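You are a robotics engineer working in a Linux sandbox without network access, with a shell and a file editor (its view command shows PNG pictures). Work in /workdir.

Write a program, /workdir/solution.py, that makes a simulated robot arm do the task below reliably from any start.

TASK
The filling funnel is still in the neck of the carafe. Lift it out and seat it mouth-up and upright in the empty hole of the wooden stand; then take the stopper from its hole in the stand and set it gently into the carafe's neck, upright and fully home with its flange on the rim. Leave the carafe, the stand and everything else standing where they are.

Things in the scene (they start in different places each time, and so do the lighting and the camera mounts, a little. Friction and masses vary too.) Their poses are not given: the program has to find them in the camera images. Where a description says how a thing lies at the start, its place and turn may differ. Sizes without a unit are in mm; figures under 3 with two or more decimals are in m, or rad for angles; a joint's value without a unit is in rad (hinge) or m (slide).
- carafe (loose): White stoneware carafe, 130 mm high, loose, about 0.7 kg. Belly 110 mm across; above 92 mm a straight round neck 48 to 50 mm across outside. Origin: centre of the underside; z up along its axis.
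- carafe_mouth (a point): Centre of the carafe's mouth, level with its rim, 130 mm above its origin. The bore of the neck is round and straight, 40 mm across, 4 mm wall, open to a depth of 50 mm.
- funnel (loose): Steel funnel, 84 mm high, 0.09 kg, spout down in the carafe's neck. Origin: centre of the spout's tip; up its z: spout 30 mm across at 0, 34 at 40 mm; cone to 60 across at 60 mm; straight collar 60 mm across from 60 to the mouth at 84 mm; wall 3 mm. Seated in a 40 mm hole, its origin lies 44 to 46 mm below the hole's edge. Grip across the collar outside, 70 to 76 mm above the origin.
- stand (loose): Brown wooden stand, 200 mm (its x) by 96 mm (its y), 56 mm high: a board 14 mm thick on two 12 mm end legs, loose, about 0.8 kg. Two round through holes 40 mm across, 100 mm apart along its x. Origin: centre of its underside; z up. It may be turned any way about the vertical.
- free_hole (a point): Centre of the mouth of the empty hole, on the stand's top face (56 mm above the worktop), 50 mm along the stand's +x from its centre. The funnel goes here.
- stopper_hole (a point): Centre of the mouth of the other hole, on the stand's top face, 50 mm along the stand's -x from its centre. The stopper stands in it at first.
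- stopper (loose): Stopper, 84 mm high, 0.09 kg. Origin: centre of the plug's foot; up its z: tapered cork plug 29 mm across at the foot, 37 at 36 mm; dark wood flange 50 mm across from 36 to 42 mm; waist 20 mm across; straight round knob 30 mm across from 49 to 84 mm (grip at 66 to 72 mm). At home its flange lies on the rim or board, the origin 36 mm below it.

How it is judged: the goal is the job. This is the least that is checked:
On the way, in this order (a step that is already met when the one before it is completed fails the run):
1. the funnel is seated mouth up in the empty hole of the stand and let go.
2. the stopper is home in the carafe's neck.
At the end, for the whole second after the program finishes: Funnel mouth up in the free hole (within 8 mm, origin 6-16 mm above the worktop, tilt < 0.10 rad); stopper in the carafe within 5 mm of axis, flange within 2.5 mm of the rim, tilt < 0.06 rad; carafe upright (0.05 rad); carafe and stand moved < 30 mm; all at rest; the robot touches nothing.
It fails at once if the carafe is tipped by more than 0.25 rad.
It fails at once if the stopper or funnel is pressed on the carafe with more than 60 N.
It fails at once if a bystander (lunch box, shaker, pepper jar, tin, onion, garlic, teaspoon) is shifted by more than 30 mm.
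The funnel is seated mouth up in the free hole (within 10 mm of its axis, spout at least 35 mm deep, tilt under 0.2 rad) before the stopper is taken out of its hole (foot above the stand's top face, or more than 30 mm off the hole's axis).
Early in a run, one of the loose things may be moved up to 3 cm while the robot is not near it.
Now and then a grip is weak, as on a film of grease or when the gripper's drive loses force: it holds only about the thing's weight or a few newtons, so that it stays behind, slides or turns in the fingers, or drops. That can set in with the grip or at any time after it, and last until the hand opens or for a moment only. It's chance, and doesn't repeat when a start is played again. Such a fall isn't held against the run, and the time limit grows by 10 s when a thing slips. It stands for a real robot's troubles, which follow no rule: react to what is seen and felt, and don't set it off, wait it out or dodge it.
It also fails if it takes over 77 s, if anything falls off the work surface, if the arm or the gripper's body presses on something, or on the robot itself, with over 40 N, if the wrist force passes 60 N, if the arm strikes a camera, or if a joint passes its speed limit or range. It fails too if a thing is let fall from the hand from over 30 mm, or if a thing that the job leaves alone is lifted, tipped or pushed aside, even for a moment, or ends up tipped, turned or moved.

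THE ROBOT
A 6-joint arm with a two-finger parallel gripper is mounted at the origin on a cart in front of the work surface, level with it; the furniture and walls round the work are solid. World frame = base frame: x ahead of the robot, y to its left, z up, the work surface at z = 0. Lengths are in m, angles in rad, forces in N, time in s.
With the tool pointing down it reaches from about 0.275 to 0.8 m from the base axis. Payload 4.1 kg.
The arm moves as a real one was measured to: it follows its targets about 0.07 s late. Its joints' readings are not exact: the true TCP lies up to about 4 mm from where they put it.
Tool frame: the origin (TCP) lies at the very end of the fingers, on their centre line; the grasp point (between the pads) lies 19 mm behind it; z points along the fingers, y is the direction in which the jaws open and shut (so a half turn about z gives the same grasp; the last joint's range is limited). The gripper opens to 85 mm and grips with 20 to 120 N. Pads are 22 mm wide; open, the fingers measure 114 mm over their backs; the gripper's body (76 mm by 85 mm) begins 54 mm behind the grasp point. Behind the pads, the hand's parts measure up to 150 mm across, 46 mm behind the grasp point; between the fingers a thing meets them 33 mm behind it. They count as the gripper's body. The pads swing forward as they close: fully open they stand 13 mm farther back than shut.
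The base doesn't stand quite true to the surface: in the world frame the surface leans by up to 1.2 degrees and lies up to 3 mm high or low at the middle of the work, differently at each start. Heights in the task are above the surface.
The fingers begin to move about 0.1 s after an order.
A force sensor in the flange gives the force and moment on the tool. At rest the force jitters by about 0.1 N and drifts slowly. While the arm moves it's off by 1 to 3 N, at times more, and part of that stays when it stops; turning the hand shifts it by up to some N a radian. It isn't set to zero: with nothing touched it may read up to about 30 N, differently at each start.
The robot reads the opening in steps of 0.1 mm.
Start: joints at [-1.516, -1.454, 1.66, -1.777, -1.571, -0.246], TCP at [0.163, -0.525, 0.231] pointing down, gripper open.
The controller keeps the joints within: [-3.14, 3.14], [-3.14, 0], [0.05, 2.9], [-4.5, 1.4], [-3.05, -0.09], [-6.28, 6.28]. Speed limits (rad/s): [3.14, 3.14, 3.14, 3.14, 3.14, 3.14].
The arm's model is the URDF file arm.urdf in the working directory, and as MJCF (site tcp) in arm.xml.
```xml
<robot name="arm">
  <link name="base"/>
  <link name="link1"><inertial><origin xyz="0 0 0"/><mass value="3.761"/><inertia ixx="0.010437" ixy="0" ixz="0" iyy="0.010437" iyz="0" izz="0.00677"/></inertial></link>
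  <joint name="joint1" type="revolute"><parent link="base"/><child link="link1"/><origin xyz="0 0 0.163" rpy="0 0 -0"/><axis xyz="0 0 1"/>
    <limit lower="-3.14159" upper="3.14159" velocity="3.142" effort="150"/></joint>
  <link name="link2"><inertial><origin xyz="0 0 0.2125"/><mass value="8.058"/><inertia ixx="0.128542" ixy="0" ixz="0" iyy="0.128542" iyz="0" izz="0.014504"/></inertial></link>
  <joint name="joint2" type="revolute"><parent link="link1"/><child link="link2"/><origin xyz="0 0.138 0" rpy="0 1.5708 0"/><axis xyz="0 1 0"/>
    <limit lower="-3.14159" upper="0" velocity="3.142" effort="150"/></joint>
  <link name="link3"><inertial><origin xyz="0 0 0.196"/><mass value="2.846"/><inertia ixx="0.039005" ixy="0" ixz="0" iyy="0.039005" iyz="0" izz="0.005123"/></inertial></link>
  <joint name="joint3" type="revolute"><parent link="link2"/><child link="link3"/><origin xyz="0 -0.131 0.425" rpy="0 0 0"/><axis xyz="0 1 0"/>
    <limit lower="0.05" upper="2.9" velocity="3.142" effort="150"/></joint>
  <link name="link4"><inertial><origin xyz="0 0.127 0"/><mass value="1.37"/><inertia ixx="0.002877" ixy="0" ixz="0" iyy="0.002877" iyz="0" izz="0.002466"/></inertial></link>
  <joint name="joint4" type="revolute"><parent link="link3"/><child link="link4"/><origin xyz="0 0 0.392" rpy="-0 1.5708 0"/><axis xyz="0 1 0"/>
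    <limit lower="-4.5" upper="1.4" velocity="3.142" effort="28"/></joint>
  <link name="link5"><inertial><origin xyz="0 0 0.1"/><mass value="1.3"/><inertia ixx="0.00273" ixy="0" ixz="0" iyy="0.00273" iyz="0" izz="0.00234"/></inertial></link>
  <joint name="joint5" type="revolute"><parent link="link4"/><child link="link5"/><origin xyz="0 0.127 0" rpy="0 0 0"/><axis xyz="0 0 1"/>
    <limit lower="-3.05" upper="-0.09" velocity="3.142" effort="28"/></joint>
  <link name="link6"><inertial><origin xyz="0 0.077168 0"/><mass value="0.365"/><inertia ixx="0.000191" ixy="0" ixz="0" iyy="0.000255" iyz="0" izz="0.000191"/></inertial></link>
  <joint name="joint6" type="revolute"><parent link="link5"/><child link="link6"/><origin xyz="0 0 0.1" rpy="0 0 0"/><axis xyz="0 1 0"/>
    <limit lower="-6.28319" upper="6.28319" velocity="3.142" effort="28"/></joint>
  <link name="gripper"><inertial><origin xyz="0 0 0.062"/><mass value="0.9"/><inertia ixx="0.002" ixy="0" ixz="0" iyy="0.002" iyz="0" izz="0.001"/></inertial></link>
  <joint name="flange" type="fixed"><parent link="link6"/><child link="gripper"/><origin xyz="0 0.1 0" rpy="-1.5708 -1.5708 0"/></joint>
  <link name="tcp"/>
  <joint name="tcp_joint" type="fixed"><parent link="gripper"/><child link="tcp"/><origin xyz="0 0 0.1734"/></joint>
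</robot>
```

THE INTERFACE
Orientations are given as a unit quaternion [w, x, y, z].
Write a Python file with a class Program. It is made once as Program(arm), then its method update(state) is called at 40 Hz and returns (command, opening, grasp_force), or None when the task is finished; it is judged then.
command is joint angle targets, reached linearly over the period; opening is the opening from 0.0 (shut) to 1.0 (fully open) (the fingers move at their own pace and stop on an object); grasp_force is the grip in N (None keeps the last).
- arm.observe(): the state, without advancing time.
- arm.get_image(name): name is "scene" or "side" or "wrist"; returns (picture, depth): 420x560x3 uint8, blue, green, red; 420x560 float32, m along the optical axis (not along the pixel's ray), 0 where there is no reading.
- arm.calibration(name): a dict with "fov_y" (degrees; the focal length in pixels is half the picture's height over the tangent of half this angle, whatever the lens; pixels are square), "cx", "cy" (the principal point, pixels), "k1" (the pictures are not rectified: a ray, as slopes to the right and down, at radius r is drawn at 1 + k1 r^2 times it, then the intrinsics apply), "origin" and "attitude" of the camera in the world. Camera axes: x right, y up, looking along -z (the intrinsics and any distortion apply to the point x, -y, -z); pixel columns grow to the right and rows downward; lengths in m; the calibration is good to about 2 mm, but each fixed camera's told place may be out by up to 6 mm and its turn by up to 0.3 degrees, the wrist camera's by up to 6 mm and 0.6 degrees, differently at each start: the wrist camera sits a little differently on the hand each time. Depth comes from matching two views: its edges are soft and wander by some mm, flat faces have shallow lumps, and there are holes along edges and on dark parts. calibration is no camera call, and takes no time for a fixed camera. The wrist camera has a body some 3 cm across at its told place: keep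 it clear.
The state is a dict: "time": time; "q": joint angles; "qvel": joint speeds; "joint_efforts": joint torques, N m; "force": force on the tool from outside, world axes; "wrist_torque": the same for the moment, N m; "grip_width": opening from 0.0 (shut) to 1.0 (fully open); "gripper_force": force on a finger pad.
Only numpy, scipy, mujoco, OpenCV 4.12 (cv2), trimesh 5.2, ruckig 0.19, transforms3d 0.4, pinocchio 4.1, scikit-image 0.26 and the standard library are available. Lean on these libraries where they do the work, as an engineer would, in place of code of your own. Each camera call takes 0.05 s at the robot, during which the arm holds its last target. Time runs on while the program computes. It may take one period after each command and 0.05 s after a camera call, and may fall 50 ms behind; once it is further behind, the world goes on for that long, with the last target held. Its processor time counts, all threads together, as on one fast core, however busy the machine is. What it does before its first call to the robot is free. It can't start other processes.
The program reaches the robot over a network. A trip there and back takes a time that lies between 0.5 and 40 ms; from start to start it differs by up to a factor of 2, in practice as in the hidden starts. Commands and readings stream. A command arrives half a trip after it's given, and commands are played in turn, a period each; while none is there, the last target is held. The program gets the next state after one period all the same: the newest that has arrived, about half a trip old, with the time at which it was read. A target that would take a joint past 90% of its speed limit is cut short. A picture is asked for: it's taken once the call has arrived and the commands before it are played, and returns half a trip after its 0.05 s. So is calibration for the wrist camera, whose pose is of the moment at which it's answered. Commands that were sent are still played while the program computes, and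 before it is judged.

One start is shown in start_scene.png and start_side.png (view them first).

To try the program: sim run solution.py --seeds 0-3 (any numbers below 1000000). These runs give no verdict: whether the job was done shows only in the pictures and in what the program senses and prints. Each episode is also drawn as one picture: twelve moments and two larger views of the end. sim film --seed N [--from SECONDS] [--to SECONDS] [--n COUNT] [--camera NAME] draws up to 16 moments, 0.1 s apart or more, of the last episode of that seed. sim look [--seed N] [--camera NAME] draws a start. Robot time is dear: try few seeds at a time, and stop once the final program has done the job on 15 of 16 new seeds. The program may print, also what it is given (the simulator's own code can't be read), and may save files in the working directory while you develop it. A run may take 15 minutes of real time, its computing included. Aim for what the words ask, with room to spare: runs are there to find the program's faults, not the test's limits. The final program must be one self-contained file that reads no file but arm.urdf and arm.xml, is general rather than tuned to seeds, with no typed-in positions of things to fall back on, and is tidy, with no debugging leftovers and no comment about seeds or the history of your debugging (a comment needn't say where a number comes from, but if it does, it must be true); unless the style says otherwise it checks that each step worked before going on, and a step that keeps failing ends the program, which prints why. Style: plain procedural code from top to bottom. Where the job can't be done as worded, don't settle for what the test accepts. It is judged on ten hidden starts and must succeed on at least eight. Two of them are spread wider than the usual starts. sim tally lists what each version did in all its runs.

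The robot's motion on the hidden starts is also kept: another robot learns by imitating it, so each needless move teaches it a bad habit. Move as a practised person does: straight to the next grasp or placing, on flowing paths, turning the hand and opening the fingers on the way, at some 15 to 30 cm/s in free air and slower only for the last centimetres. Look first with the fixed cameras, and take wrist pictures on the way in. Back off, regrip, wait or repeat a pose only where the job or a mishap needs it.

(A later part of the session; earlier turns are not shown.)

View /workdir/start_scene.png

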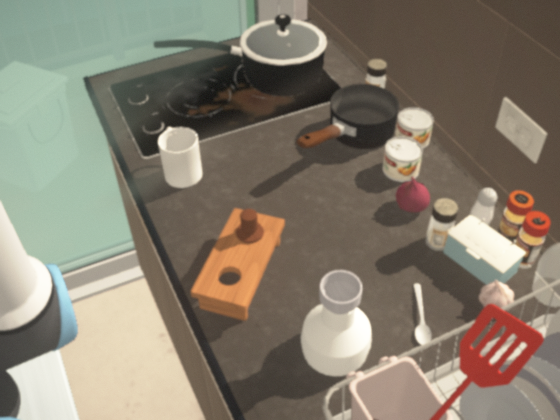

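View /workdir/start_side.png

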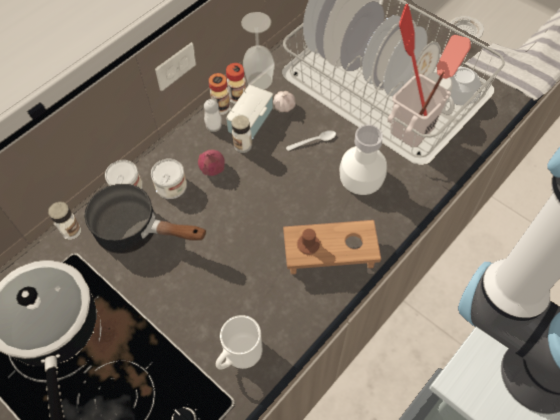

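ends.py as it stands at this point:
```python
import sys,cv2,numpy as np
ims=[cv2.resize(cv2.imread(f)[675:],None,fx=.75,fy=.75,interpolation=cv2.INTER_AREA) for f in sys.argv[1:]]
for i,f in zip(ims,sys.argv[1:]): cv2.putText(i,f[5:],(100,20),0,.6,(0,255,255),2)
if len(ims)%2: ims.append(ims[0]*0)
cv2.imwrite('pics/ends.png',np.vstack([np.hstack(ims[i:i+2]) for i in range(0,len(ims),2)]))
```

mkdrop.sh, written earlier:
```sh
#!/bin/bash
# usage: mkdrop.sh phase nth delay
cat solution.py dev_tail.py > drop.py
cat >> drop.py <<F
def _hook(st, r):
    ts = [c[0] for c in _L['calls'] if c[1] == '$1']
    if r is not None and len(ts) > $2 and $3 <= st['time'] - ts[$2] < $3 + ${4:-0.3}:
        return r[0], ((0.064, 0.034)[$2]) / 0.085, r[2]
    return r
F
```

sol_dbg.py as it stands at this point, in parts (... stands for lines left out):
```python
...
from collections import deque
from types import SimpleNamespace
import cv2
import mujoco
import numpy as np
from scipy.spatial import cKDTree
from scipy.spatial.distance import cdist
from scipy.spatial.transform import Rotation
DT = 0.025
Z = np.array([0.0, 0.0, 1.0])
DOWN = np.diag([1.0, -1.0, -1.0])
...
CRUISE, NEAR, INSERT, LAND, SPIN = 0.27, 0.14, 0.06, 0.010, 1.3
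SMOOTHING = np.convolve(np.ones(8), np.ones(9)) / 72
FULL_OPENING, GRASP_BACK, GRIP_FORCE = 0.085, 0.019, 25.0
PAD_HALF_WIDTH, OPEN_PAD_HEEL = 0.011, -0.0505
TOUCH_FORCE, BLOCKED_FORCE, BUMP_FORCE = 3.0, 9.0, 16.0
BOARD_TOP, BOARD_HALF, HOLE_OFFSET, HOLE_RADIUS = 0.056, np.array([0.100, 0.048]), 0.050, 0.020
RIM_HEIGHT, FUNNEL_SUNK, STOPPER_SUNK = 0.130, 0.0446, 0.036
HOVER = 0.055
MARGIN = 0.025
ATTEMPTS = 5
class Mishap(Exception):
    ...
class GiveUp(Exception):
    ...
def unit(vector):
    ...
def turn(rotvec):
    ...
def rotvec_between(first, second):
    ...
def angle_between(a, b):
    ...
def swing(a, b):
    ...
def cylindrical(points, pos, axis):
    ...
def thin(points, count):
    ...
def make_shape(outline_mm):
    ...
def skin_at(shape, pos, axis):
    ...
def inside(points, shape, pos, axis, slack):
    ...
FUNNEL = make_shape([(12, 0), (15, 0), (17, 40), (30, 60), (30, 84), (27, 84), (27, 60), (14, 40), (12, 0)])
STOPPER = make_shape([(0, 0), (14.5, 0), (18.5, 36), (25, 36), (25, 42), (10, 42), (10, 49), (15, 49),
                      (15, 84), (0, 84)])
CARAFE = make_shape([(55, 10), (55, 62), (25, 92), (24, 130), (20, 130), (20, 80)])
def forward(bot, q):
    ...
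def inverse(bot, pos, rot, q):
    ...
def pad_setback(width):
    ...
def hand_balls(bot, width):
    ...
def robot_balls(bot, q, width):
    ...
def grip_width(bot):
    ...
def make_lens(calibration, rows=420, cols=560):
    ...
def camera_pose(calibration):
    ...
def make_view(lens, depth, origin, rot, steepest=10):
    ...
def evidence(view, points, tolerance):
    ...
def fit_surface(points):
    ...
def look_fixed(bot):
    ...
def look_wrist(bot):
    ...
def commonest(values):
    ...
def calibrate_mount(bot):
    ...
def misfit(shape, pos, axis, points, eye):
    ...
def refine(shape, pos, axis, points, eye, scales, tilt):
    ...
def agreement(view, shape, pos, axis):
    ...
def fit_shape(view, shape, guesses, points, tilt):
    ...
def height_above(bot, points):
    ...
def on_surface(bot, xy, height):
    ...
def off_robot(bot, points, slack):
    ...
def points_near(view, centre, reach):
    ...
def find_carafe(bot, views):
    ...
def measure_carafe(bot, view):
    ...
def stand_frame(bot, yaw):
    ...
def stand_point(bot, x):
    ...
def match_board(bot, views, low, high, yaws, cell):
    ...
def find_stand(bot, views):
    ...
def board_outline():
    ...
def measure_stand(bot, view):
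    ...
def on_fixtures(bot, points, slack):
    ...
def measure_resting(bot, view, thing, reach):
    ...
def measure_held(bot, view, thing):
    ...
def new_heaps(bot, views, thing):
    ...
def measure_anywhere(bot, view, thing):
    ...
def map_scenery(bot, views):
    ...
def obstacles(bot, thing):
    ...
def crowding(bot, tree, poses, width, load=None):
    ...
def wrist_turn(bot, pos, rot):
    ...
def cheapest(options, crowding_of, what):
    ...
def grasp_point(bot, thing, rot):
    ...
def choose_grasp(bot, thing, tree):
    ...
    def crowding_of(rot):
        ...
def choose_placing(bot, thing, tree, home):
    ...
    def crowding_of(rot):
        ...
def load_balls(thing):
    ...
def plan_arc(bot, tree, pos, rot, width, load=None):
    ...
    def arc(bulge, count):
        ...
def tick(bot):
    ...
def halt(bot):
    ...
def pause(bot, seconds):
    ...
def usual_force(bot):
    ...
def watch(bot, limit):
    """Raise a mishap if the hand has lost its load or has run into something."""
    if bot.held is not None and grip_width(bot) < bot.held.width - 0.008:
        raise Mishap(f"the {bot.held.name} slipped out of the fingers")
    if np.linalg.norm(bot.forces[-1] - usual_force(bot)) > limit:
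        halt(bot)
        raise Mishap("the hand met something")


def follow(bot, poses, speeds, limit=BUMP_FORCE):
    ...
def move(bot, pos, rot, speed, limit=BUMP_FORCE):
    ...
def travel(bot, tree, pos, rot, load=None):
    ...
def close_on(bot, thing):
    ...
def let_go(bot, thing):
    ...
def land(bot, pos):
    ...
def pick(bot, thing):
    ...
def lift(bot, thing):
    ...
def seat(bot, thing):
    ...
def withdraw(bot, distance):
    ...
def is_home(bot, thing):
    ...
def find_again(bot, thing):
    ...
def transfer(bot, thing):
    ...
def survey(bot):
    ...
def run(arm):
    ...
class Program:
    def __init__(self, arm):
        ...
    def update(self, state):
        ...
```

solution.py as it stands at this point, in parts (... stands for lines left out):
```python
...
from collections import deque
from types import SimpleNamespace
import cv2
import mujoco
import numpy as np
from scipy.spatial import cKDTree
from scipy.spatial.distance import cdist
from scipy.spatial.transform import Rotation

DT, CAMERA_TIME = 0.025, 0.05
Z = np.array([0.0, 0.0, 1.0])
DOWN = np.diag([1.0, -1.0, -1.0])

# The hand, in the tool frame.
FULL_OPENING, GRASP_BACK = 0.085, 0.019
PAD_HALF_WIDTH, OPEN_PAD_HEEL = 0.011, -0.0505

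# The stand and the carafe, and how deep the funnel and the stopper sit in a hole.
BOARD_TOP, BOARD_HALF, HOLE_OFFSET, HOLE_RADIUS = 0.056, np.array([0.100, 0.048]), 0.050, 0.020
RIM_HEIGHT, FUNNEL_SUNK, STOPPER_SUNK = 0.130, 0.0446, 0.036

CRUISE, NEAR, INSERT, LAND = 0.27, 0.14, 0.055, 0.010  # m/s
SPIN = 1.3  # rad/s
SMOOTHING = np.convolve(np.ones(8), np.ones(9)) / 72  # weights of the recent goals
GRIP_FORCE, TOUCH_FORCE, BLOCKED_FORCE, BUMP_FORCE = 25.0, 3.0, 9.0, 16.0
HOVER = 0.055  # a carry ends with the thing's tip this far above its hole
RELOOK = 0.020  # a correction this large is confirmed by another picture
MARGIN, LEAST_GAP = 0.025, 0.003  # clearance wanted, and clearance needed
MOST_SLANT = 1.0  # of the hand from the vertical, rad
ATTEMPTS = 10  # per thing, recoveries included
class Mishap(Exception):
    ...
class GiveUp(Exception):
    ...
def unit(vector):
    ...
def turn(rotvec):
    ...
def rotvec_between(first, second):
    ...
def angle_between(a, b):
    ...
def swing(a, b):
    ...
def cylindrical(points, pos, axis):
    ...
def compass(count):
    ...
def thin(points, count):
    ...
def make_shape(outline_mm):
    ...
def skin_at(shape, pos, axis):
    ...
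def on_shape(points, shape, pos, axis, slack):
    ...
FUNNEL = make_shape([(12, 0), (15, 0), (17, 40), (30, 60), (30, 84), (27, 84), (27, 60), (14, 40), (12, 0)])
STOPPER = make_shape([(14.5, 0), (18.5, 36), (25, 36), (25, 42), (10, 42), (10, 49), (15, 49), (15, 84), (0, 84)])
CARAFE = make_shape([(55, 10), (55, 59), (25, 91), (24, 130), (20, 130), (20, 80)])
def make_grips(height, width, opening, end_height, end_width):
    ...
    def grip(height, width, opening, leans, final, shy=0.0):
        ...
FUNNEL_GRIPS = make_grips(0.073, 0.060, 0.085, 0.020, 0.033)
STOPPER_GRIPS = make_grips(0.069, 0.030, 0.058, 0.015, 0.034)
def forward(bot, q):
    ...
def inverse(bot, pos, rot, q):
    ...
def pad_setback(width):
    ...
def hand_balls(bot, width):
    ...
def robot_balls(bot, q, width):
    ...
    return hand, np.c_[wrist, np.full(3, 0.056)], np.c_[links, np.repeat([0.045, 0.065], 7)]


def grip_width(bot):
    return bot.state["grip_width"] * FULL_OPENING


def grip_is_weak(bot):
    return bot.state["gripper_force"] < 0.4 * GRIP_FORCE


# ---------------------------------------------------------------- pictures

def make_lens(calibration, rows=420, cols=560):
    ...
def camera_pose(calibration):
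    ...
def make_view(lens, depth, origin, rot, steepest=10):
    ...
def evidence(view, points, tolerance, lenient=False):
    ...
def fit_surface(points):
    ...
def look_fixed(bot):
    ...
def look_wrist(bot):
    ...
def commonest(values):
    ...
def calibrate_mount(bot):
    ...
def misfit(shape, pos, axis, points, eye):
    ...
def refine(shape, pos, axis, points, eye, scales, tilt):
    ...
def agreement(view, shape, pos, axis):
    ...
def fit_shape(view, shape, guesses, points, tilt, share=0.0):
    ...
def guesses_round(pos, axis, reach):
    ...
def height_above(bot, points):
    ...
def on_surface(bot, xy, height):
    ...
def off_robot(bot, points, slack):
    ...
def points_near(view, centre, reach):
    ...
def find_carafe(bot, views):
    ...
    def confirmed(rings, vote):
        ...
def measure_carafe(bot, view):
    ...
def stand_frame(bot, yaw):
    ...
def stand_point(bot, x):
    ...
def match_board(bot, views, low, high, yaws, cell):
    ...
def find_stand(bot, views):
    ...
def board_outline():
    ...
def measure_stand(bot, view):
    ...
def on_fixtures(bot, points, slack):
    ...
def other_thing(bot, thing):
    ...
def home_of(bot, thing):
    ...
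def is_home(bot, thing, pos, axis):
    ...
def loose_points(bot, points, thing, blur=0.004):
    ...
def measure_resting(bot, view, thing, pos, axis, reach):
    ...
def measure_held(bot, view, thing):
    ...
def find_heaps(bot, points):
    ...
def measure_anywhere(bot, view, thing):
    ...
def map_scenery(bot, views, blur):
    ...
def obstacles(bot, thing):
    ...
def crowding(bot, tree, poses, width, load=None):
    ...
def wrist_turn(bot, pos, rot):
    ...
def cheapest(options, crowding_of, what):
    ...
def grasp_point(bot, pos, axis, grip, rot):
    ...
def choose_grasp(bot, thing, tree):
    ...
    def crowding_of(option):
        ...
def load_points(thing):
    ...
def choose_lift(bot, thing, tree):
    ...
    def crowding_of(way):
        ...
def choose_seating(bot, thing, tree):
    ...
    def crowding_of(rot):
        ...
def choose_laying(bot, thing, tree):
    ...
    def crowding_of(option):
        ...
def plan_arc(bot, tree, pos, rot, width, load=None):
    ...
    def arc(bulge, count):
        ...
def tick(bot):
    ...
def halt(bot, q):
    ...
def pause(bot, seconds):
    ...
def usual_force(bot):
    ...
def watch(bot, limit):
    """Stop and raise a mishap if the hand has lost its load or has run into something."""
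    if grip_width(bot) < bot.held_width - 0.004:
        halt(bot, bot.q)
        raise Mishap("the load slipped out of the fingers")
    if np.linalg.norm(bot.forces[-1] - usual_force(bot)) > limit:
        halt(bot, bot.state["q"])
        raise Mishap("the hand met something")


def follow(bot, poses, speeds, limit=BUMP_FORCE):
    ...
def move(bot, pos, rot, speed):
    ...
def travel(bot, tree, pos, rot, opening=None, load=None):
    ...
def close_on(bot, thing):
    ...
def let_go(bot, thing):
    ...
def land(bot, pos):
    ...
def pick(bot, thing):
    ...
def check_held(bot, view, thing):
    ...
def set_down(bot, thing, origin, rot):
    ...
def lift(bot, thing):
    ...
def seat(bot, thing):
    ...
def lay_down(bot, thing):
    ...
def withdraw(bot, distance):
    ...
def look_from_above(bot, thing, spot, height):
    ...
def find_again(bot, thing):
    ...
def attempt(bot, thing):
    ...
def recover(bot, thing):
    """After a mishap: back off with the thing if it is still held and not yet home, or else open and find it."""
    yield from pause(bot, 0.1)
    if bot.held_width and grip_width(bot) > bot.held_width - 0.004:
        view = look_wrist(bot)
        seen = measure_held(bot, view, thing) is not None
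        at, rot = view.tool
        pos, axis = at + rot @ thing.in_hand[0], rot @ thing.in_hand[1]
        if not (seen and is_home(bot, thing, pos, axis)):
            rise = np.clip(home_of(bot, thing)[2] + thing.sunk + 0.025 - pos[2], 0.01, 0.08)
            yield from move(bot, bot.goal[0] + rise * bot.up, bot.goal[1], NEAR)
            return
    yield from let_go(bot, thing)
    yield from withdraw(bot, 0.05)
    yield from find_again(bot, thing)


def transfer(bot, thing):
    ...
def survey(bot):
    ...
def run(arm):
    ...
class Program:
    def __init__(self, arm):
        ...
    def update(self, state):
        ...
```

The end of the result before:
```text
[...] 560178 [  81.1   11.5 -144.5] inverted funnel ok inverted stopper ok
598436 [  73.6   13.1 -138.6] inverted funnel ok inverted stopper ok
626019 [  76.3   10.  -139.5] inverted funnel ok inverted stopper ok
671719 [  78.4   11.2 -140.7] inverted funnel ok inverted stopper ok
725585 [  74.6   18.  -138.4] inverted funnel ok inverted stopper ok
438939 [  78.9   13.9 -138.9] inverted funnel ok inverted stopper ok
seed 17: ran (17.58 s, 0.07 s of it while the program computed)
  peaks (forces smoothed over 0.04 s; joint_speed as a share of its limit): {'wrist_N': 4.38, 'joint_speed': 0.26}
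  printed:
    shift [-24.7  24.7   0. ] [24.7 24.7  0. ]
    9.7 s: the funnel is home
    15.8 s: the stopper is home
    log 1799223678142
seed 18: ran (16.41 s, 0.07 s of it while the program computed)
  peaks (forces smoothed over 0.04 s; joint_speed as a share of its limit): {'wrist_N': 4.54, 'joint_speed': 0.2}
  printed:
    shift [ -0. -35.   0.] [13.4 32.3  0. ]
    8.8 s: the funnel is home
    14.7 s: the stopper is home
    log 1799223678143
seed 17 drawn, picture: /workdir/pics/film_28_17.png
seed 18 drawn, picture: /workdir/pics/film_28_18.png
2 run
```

```bash
cd /workdir; sed -i 's/0.011, -0.0505/0.011, -0.0515/' solution.py; python t10.py | grep -E '^[0-9]+ [0-9]+$'; md5sum solution.py; sim run solution.py --seeds 100-107 | grep -v printed
```

```text
600 0
c8d63750a5cd24a56d87c33e6e8659f5  solution.py
seed 100: ran (16.59 s, 0.07 s of it while the program computed)
  peaks (forces smoothed over 0.04 s; joint_speed as a share of its limit): {'wrist_N': 4.79, 'joint_speed': 0.2}
    8.7 s: the funnel is home
    14.8 s: the stopper is home
seed 101: ran (19.46 s, 0.07 s of it while the program computed)
  peaks (forces smoothed over 0.04 s; joint_speed as a share of its limit): {'wrist_N': 14.02, 'joint_speed': 0.19}
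    8.2 s: the funnel is home
    10.6 s: the load slipped out of the fingers
    17.7 s: the stopper is home
seed 102: ran (16.91 s, 0.08 s of it while the program computed)
  peaks (forces smoothed over 0.04 s; joint_speed as a share of its limit): {'wrist_N': 6.15, 'joint_speed': 0.23}
    9.0 s: the funnel is home
    15.2 s: the stopper is home
seed 103: ran (15.84 s, 0.07 s of it while the program computed)
  peaks (forces smoothed over 0.04 s; joint_speed as a share of its limit): {'wrist_N': 4.39, 'joint_speed': 0.17}
    8.2 s: the funnel is home
    14.1 s: the stopper is home
seed 104: ran (16.32 s, 0.07 s of it while the program computed)
  peaks (forces smoothed over 0.04 s; joint_speed as a share of its limit): {'wrist_N': 6.76, 'joint_speed': 0.23}
    8.6 s: the funnel is home
    14.6 s: the stopper is home
seed 105: ran (16.27 s, 0.07 s of it while the program computed)
  peaks (forces smoothed over 0.04 s; joint_speed as a share of its limit): {'wrist_N': 6.16, 'joint_speed': 0.24}
    8.7 s: the funnel is home
    14.5 s: the stopper is home
seed 106: ran (15.97 s, 0.07 s of it while the program computed)
  peaks (forces smoothed over 0.04 s; joint_speed as a share of its limit): {'wrist_N': 6.0, 'joint_speed': 0.18}
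    7.9 s: the funnel is home
    14.2 s: the stopper is home
seed 107: ran (16.98 s, 0.06 s of it while the program computed)
  peaks (forces smoothed over 0.04 s; joint_speed as a share of its limit): {'wrist_N': 5.13, 'joint_speed': 0.17}
    8.8 s: the funnel is home
    15.2 s: the stopper is home
seed 100 drawn, picture: /workdir/pics/film_36_100.png
seed 101 drawn, picture: /workdir/pics/film_36_101.png
seed 102 drawn, picture: /workdir/pics/film_36_102.png
seed 103 drawn, picture: /workdir/pics/film_36_103.png
seed 104 drawn, picture: /workdir/pics/film_36_104.png
seed 105 drawn, picture: /workdir/pics/film_36_105.png
seed 106 drawn, picture: /workdir/pics/film_36_106.png
seed 107 drawn, picture: /workdir/pics/film_36_107.png
8 run
```

```bash
cd /workdir; python ends.py pics/film_36_*; sim film --seed 101 --from 9.8 --to 14.3 --n 16 --camera wrist
```

View /workdir/pics/ends.png

```text
picture: /workdir/pics/part_0_101.png
```

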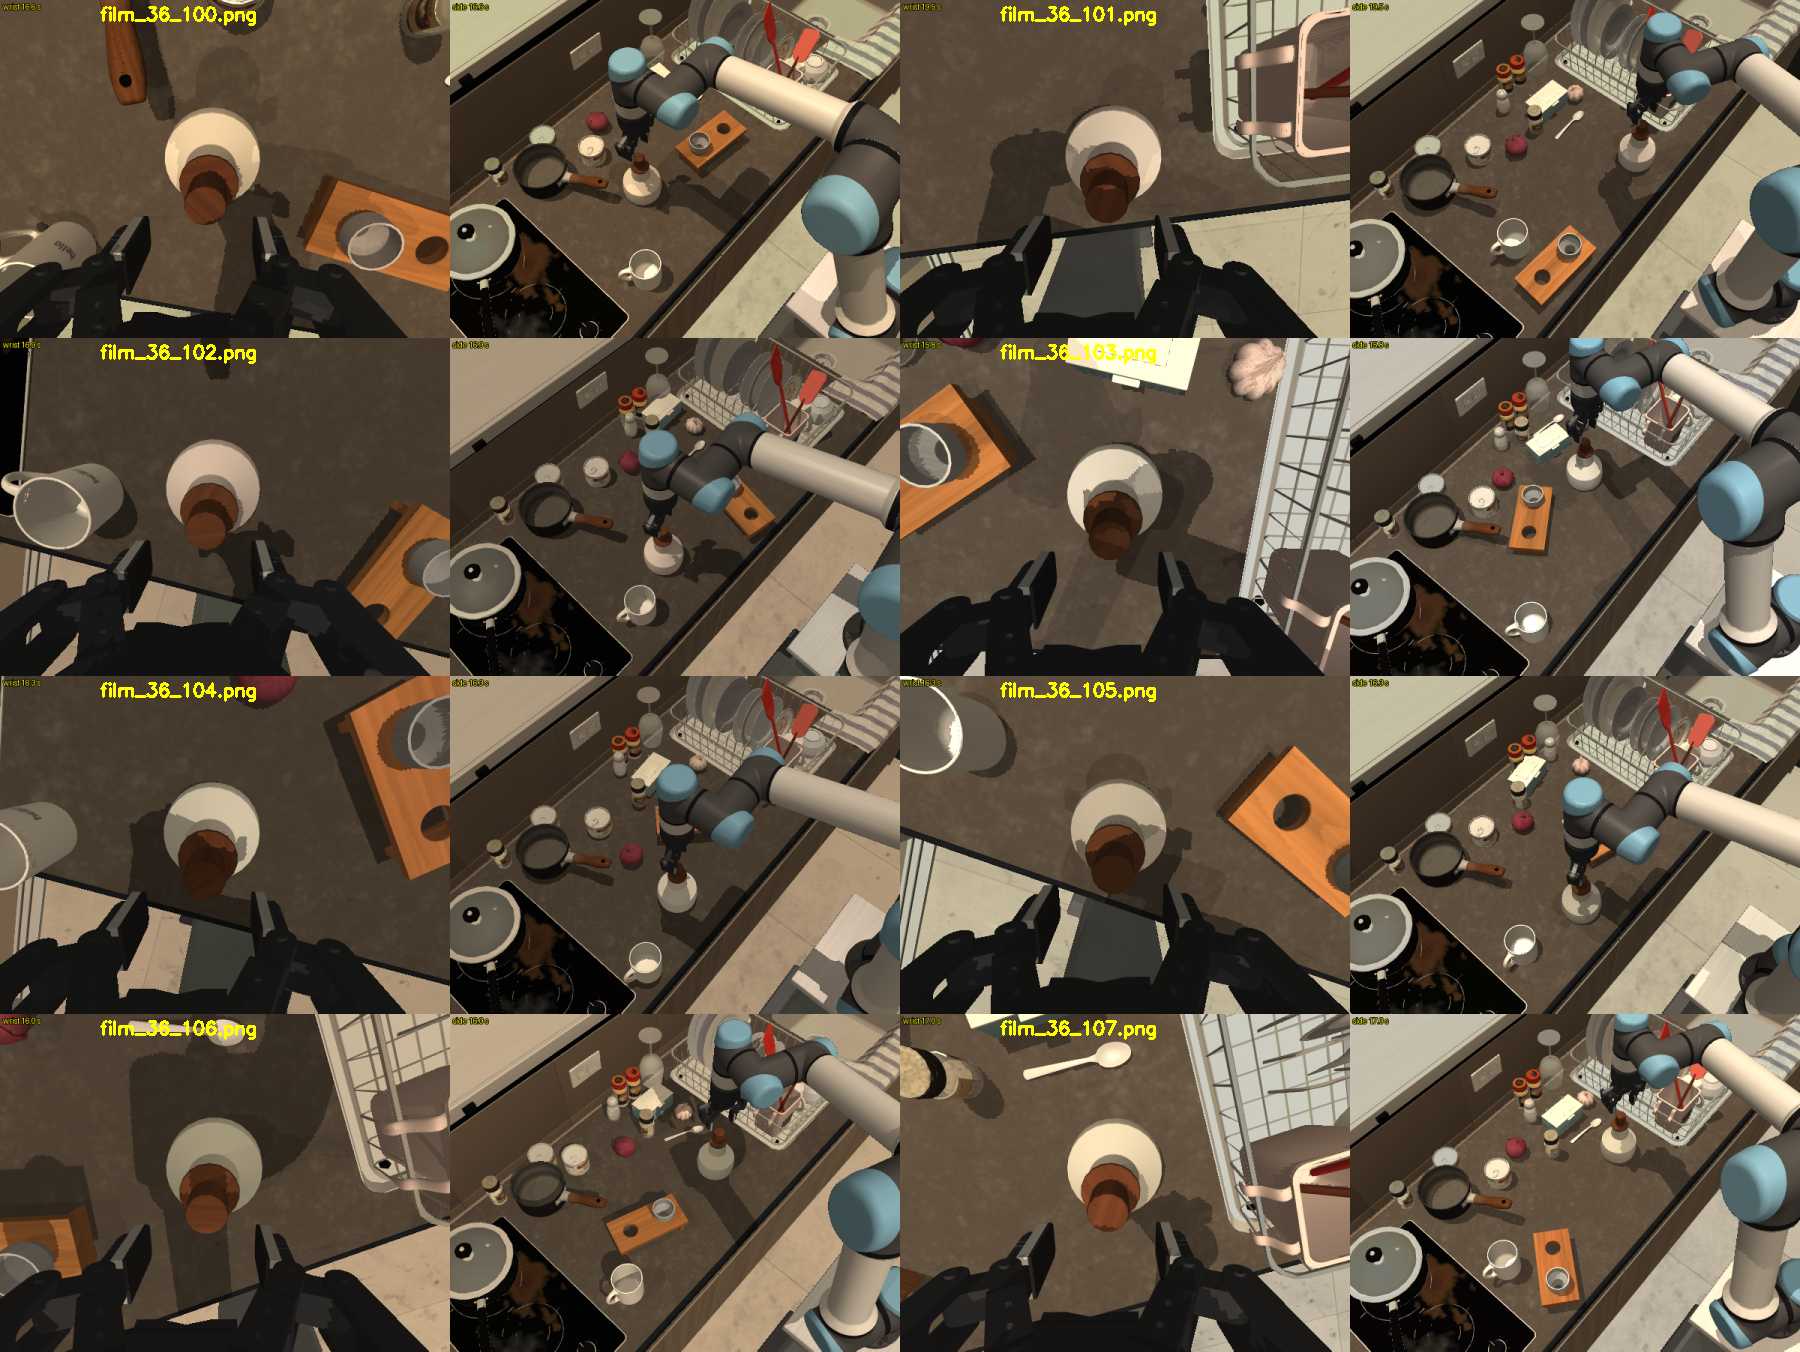

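View /workdir/pics/part_0_101.png

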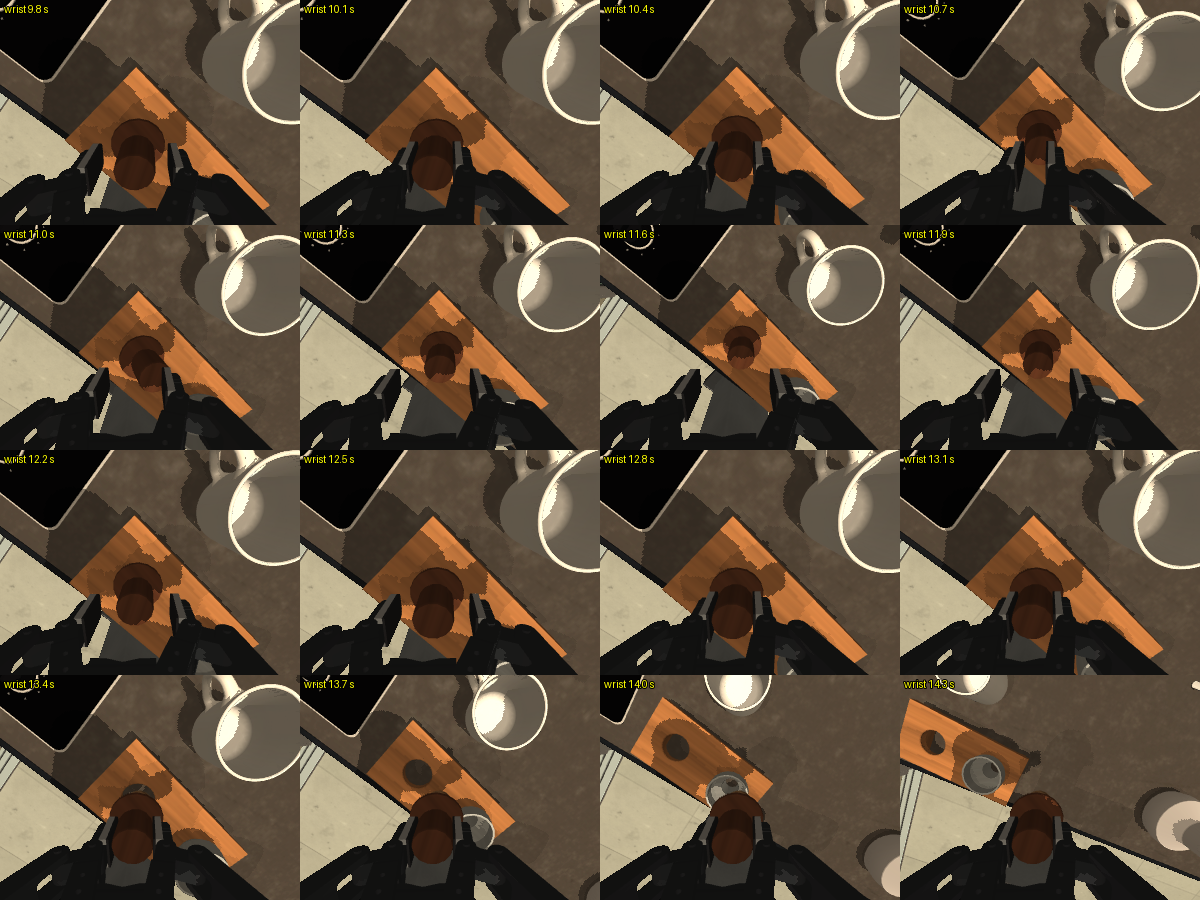

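```bash
cd /workdir; python - <<'E'
s=open('solution.py').read()
def rep(a,b):
    global s
    assert s.count(a)==1,(a,s.count(a))
    s=s.replace(a,b)
rep('''    """Stop and raise a mishap if the hand has lost its load or has run into something."""
    if grip_width(bot) < bot.held_width - 0.004:
        halt(bot, bot.q)
''','''    """Raise a mishap if the hand has lost its load or has run into something.

    An emptied hand that is rising goes on, so that the fingers do not shut on top of what they have lost.
    """
    if load_is_lost(bot):
        if bot.goal[0][2] < forward(bot, bot.q)[0][2]:
            halt(bot, bot.q)
''')
rep('''def grip_is_weak(bot):''','''def load_is_lost(bot):
    return grip_width(bot) < bot.held_width - 0.004


def grip_is_weak(bot):''')
rep('''    yield from pause(bot, 0.1)
    if bot.held_width and grip_width(bot) > bot.held_width - 0.004:
''','''    yield from pause(bot, 0.05)
    lost = load_is_lost(bot)
    if bot.held_width and not lost:
''')
rep("    yield from withdraw(bot, 0.05)","    yield from withdraw(bot, 0.025 if lost else 0.05)")
open('solution.py','w').write(s)
E
./mkdrop.sh lift 0 0.0 0.45; sim run drop.py --seeds 19-19 | grep -v printed; python show.py | awk '$1>3 && $1<9'; md5sum solution.py
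```

```text
seed 19: ran (18.39 s, 0.07 s of it while the program computed)
  peaks (forces smoothed over 0.04 s; joint_speed as a share of its limit): {'wrist_N': 5.19, 'joint_speed': 0.18}
    4.5 s: the load slipped out of the fingers
    10.7 s: the funnel is home
    16.6 s: the stopper is home
    log 1799223931392
seed 19 drawn, picture: /workdir/pics/film_37_19.png
1 run
  3.55 p3 close_on  
  3.92 p3 lift  
  4.42 p4 measure_held (33.0 ([ 0.1  0.1 87. ] [   -0.     0. -1000.])) cpu 20
  4.55 p4 recover  
  4.60 p4 let_go  
  4.97 p4 withdraw  
  5.17 p4 find_again  
  5.17 p5 measure_resting ([603.3 -91.4  87.6] [-12.8  -9.8 999.9]) cpu 16
  5.17 p5 measure_anywhere ([603.3 -91.4  87.6] [-12.8  -9.8 999.9]) cpu 16
  5.17 p5 pick  
  5.17 p5 choose_grasp (73.0 True [  97.5  -22.1    1.     1.3    1.  -100. ] [   -0.     0. -1000.]) cpu 4
  5.40 p6 measure_resting ([603.  -91.2  88.3] [-12.8  -9.8 999.9]) cpu 12
  6.16 p6 close_on  
  6.53 p6 lift  
  7.03 p7 measure_held (1.5 ([ 0.1 -0.  55.5] [   -0.     0. -1000.])) cpu 8
  7.03 p7 seat  
  7.03 p7 choose_seating [  99.2   12.6    1.4    1.3    1.  -100. ] cpu 4
  7.03 p7 plan_arc 220.3 cpu 4
  8.28 p8 measure_held (0.1 ([ 0.1 -0.1 55.4] [   -0.     0. -1000.])) cpu 8
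  8.28 p8 measure_stand True cpu 12
f840bb31cafbca6bdc571e7282326ddd  solution.py
```

```bash
cd /workdir; sim run solution.py --seeds 200-207 | grep -v -e printed -e drawn; python ends.py pics/film_*_20[0-7].png
```

View /workdir/pics/ends.png

```text
seed 200: ran (19.02 s, 0.07 s of it while the program computed)
  peaks (forces smoothed over 0.04 s; joint_speed as a share of its limit): {'wrist_N': 15.1, 'joint_speed': 0.21}
    8.2 s: the funnel is home
    10.6 s: the load slipped out of the fingers
    17.3 s: the stopper is home
seed 201: ran (16.47 s, 0.07 s of it while the program computed)
  peaks (forces smoothed over 0.04 s; joint_speed as a share of its limit): {'wrist_N': 4.6, 'joint_speed': 0.21}
    8.6 s: the funnel is home
    14.7 s: the stopper is home
seed 202: ran (16.91 s, 0.07 s of it while the program computed)
  peaks (forces smoothed over 0.04 s; joint_speed as a share of its limit): {'wrist_N': 4.07, 'joint_speed': 0.23}
    9.2 s: the funnel is home
    15.2 s: the stopper is home
seed 203: ran (18.52 s, 0.07 s of it while the program computed)
  peaks (forces smoothed over 0.04 s; joint_speed as a share of its limit): {'wrist_N': 4.19, 'joint_speed': 0.22}
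    10.3 s: the funnel is home
    16.8 s: the stopper is home
seed 204: ran (16.53 s, 0.06 s of it while the program computed)
  peaks (forces smoothed over 0.04 s; joint_speed as a share of its limit): {'wrist_N': 4.47, 'joint_speed': 0.25}
    9.0 s: the funnel is home
    14.8 s: the stopper is home
seed 205: ran (16.38 s, 0.06 s of it while the program computed)
  peaks (forces smoothed over 0.04 s; joint_speed as a share of its limit): {'wrist_N': 5.76, 'joint_speed': 0.23}
    8.7 s: the funnel is home
    14.6 s: the stopper is home
seed 206: ran (18.86 s, 0.07 s of it while the program computed)
  peaks (forces smoothed over 0.04 s; joint_speed as a share of its limit): {'wrist_N': 4.48, 'joint_speed': 0.23}
    10.1 s: the funnel is home
    17.1 s: the stopper is home
seed 207: ran (15.62 s, 0.07 s of it while the program computed)
  peaks (forces smoothed over 0.04 s; joint_speed as a share of its limit): {'wrist_N': 6.35, 'joint_speed': 0.27}
    7.9 s: the funnel is home
    13.9 s: the stopper is home
8 run
```

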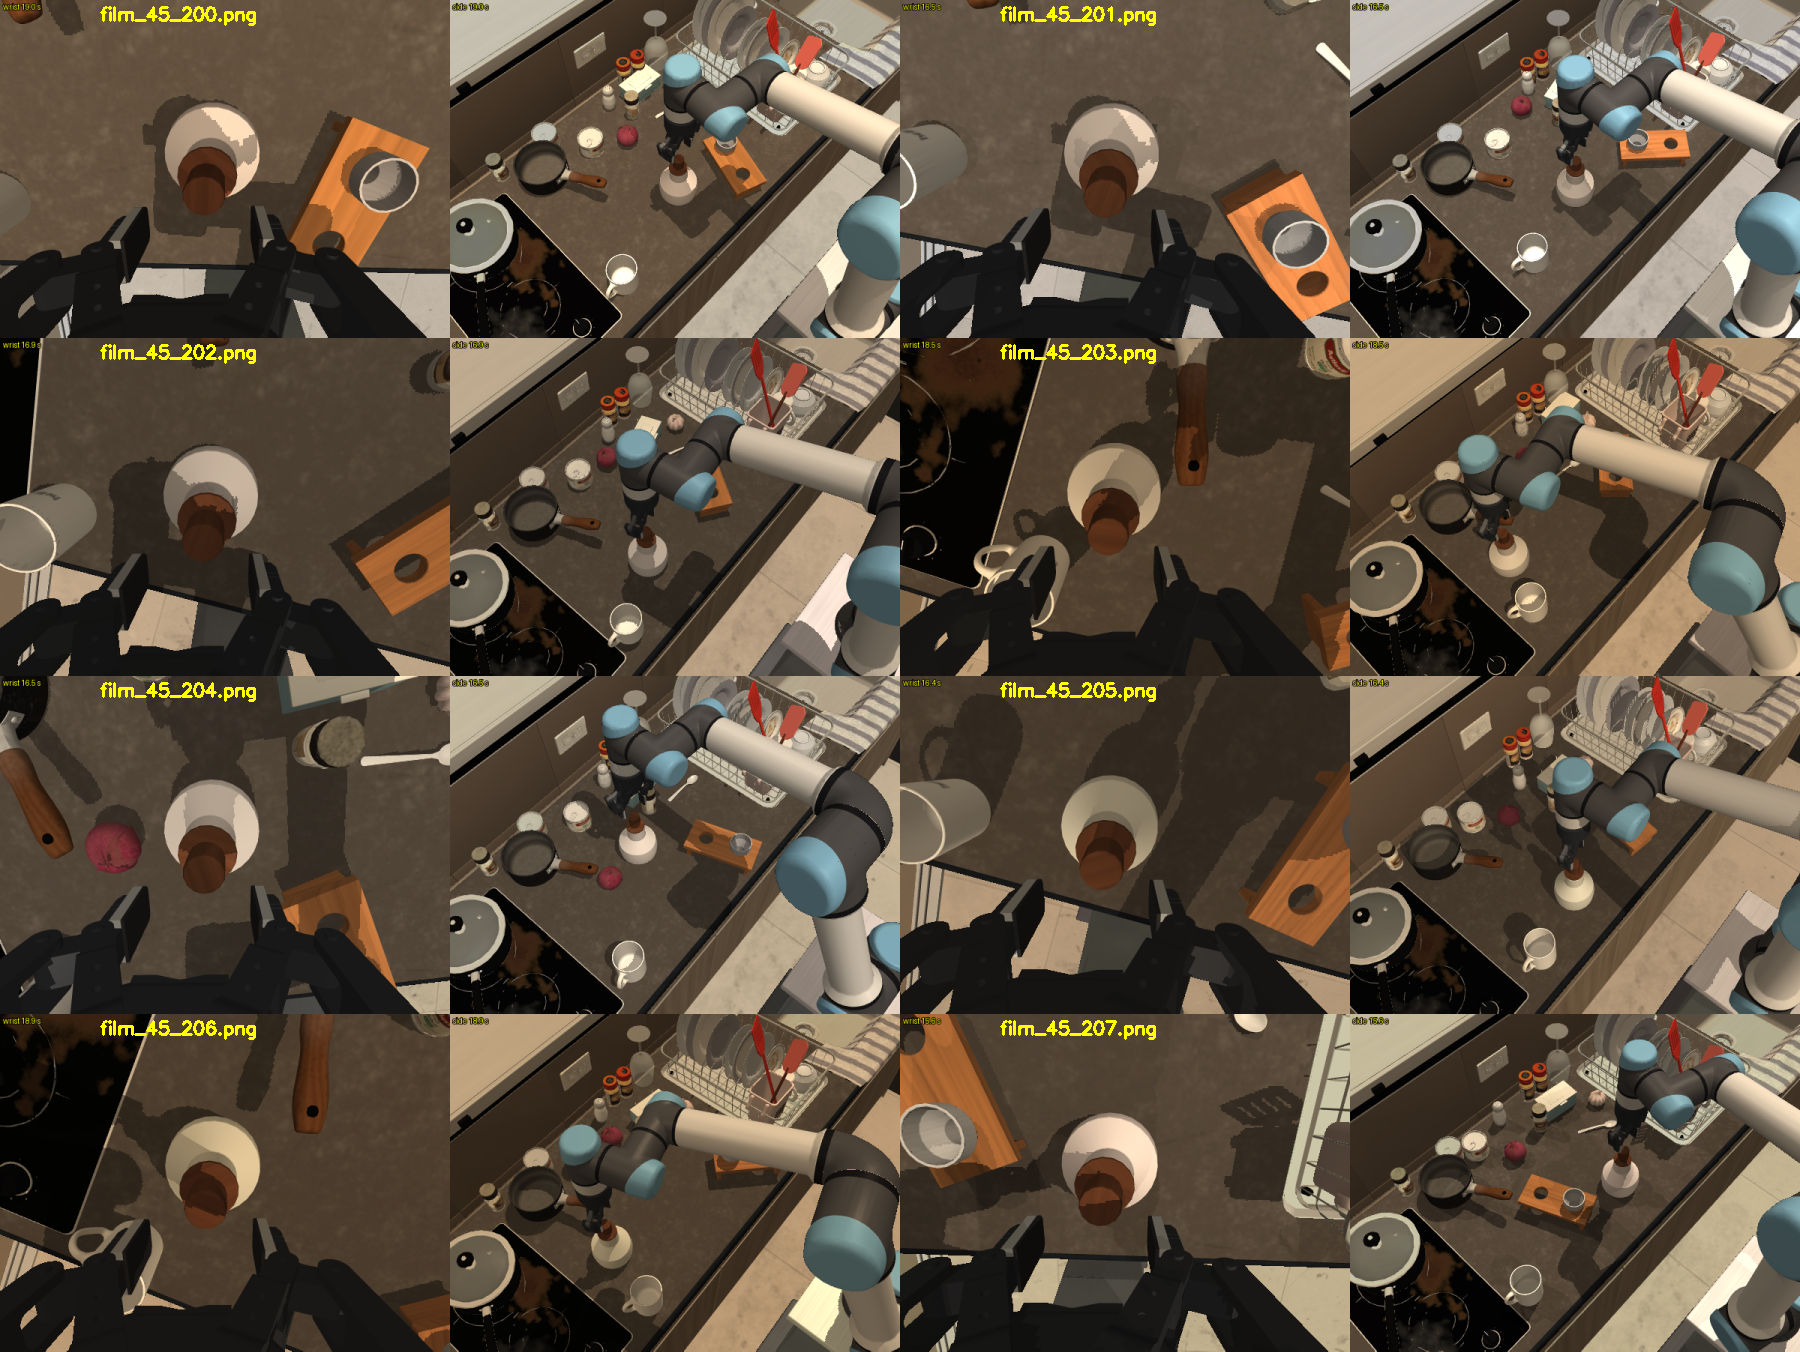

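```bash
cd /workdir; sim film --seed 200 --from 10.0 --to 11.5 --n 16 --camera wrist; python - <<'E'
import cv2,numpy as np
ims=[cv2.imread(f'pics/film_45_{s}.png') for s in (202,203,205,206)]
cv2.imwrite('pics/a.png',np.vstack([np.hstack([cv2.resize(i[0:225,0:300],None,fx=1.5,fy=1.5),cv2.resize(i[450:675,900:1200],None,fx=1.5,fy=1.5)]*1) for i in ims]))
E
ls -t pics | head -2
```

View /workdir/pics/a.png

```text
picture: /workdir/pics/part_1_200.png
a.png
part_1_200.png
```

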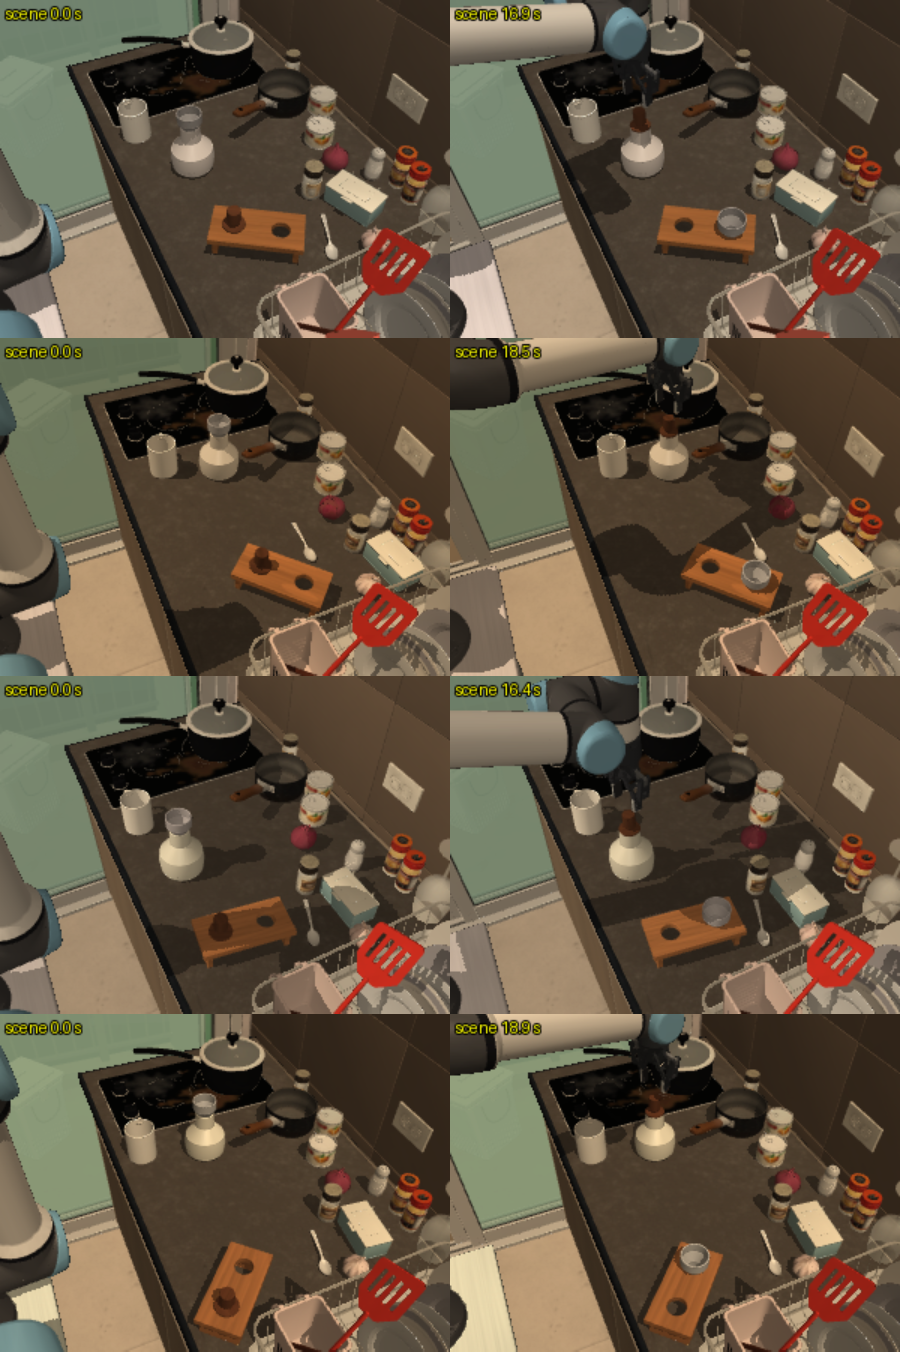

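View /workdir/pics/part_1_200.png

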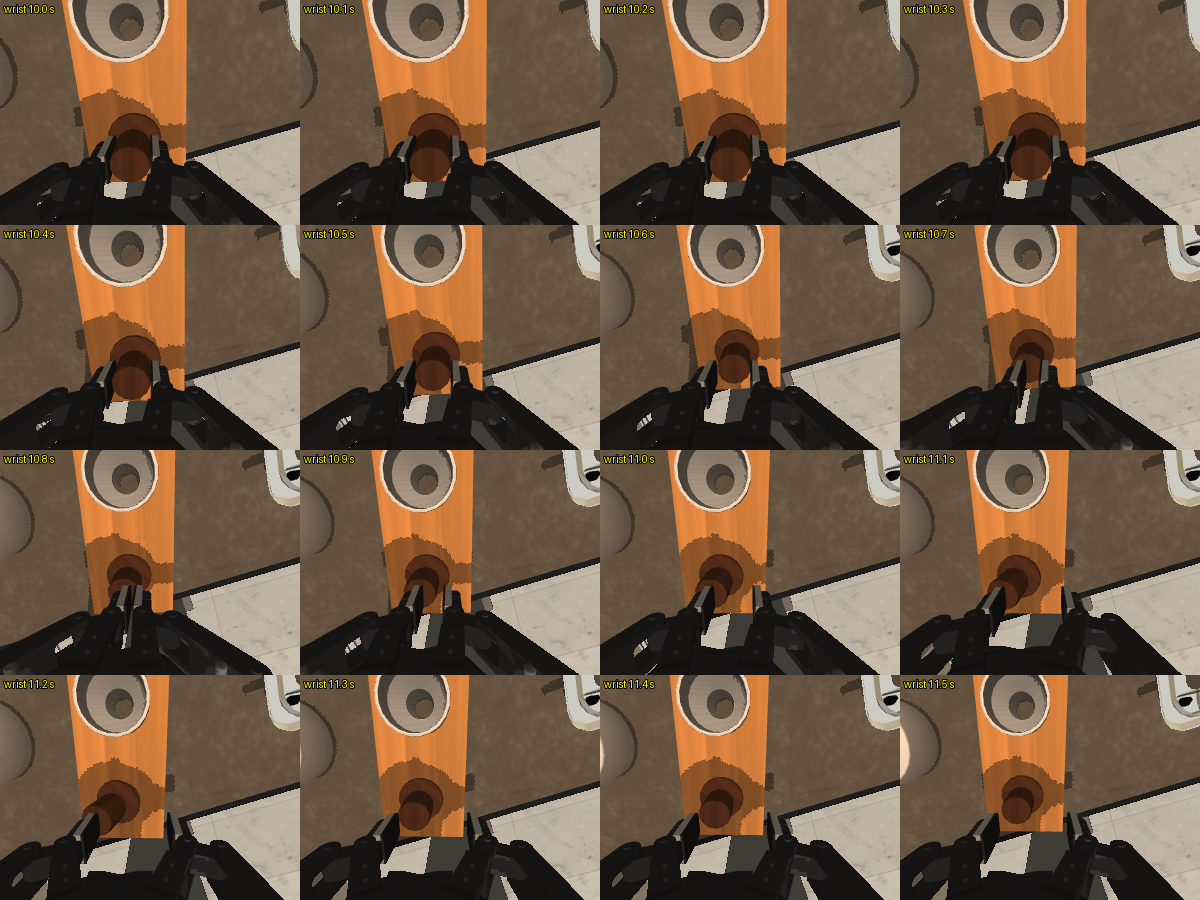

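```bash
cd /workdir; python - <<'E'
s=open('solution.py').read()
a='''        halt(bot, bot.q)
        yield from set_down(bot, thing, thing.pos,'''
assert s.count(a)==1
s=s.replace(a,'''        # The lift is finished first: stopping short could leave the fingertips level with the thing's top.
        for _ in SMOOTHING:
            yield from tick(bot)
            watch(bot, BUMP_FORCE)
        check_held(bot, look_wrist(bot), thing)
        yield from set_down(bot, thing, thing.pos,''')
open('solution.py','w').write(s)
E
./mkdrop.sh lift 1 0.0 0.33; sim run drop.py --seeds 200-200 | grep -v printed; python show.py | awk '$1>9.5 && $1<14'
cat solution.py dev_tail.py > slide.py; cat >> slide.py <<'E'
_ch=check_held;_done=set()
def check_held(bot,view,thing):
    r=_ch(bot,view,thing)
    if thing.name in _done: return r
    _done.add(thing.name);return .008
E
sim run slide.py --seeds 20-20 | grep -v printed;  python show.py | awk '$1>3 && $1<10'
```

```text
seed 200: ran (19.97 s, 0.07 s of it while the program computed)
  peaks (forces smoothed over 0.04 s; joint_speed as a share of its limit): {'wrist_N': 5.9, 'joint_speed': 0.21}
    8.2 s: the funnel is home
    12.6 s: the grip on the stopper did not hold
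    18.2 s: the stopper is home
    log 1799224128249
seed 200 drawn, picture: /workdir/pics/film_46_200.png
1 run
  9.68 p7 close_on  
 10.08 p7 lift  
 10.53 p8 measure_held (24.0 ([ 0.4 -0.4 74. ] [    0.    -0. -1000.])) cpu 20
 10.98 p9 measure_held (6.2 ([ 0.2 -0.6 80.2] [    0.    -0. -1000.])) cpu 24
 11.73 p9 land  
 12.36 p9 let_go  
 12.56 p9 recover  
 12.61 p9 let_go  
 12.61 p9 withdraw  
 12.96 p9 find_again  
 12.96 p10 measure_resting ([449.7 -72.   21.5] [-21.7   0.7 999.8]) cpu 12
 12.96 p10 measure_anywhere ([449.7 -72.   21.5] [-21.7   0.7 999.8]) cpu 12
 12.96 p10 pick  
 12.96 p10 choose_grasp (69.0 True [  95.2  -30.5    2.1    2.2   -0.1 -100. ] [    0.    -0. -1000.]) cpu 4
 13.26 p11 measure_resting ([449.2 -72.5  21.2] [-21.7   0.7 999.8]) cpu 12
seed 20: ran (25.25 s, 0.06 s of it while the program computed)
  peaks (forces smoothed over 0.04 s; joint_speed as a share of its limit): {'wrist_N': 8.37, 'joint_speed': 0.24}
    7.2 s: the grip on the funnel did not hold
    12.8 s: the funnel is home
    17.6 s: the grip on the stopper did not hold
    23.5 s: the stopper is home
    log 1799224177734
seed 20 drawn, picture: /workdir/pics/film_47_20.png
1 run
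  3.54 p3 close_on  
  3.94 p3 lift  
  4.44 p4 measure_held (1.1 ([ 1.  -0.1 54.5] [    0.     0. -1000.])) cpu 8
  4.89 p5 measure_held (0.2 ([ 1.  -0.  54.7] [    0.     0. -1000.])) cpu 8
  6.20 p5 land  
  6.95 p5 let_go  
  7.15 p5 recover  
  7.20 p5 let_go  
  7.20 p5 withdraw  
  7.55 p5 find_again  
  7.55 p6 measure_resting ([ 655.1 -152.4   94. ] [-13.2  12.4 999.8]) cpu 16
  7.55 p6 measure_anywhere ([ 655.1 -152.4   94. ] [-13.2  12.4 999.8]) cpu 16
  7.55 p6 pick  
  7.55 p6 choose_grasp (73.0 True [  97.5  -22.1    1.6    1.3   -1.2 -100. ] [    0.     0. -1000.]) cpu 4
  7.65 p7 measure_resting ([ 655.1 -152.3   93.5] [-13.2  12.4 999.8]) cpu 12
  8.40 p7 close_on  
  8.80 p7 lift  
  9.30 p8 measure_held (0.4 ([-0.1 -0.1 53.7] [    0.     0. -1000.])) cpu 8
  9.30 p8 seat  
  9.30 p8 choose_seating [  99.9   -4.8    1.4    1.3   -1.2 -100. ] cpu 4
  9.30 p8 plan_arc 223.2 cpu 4
```

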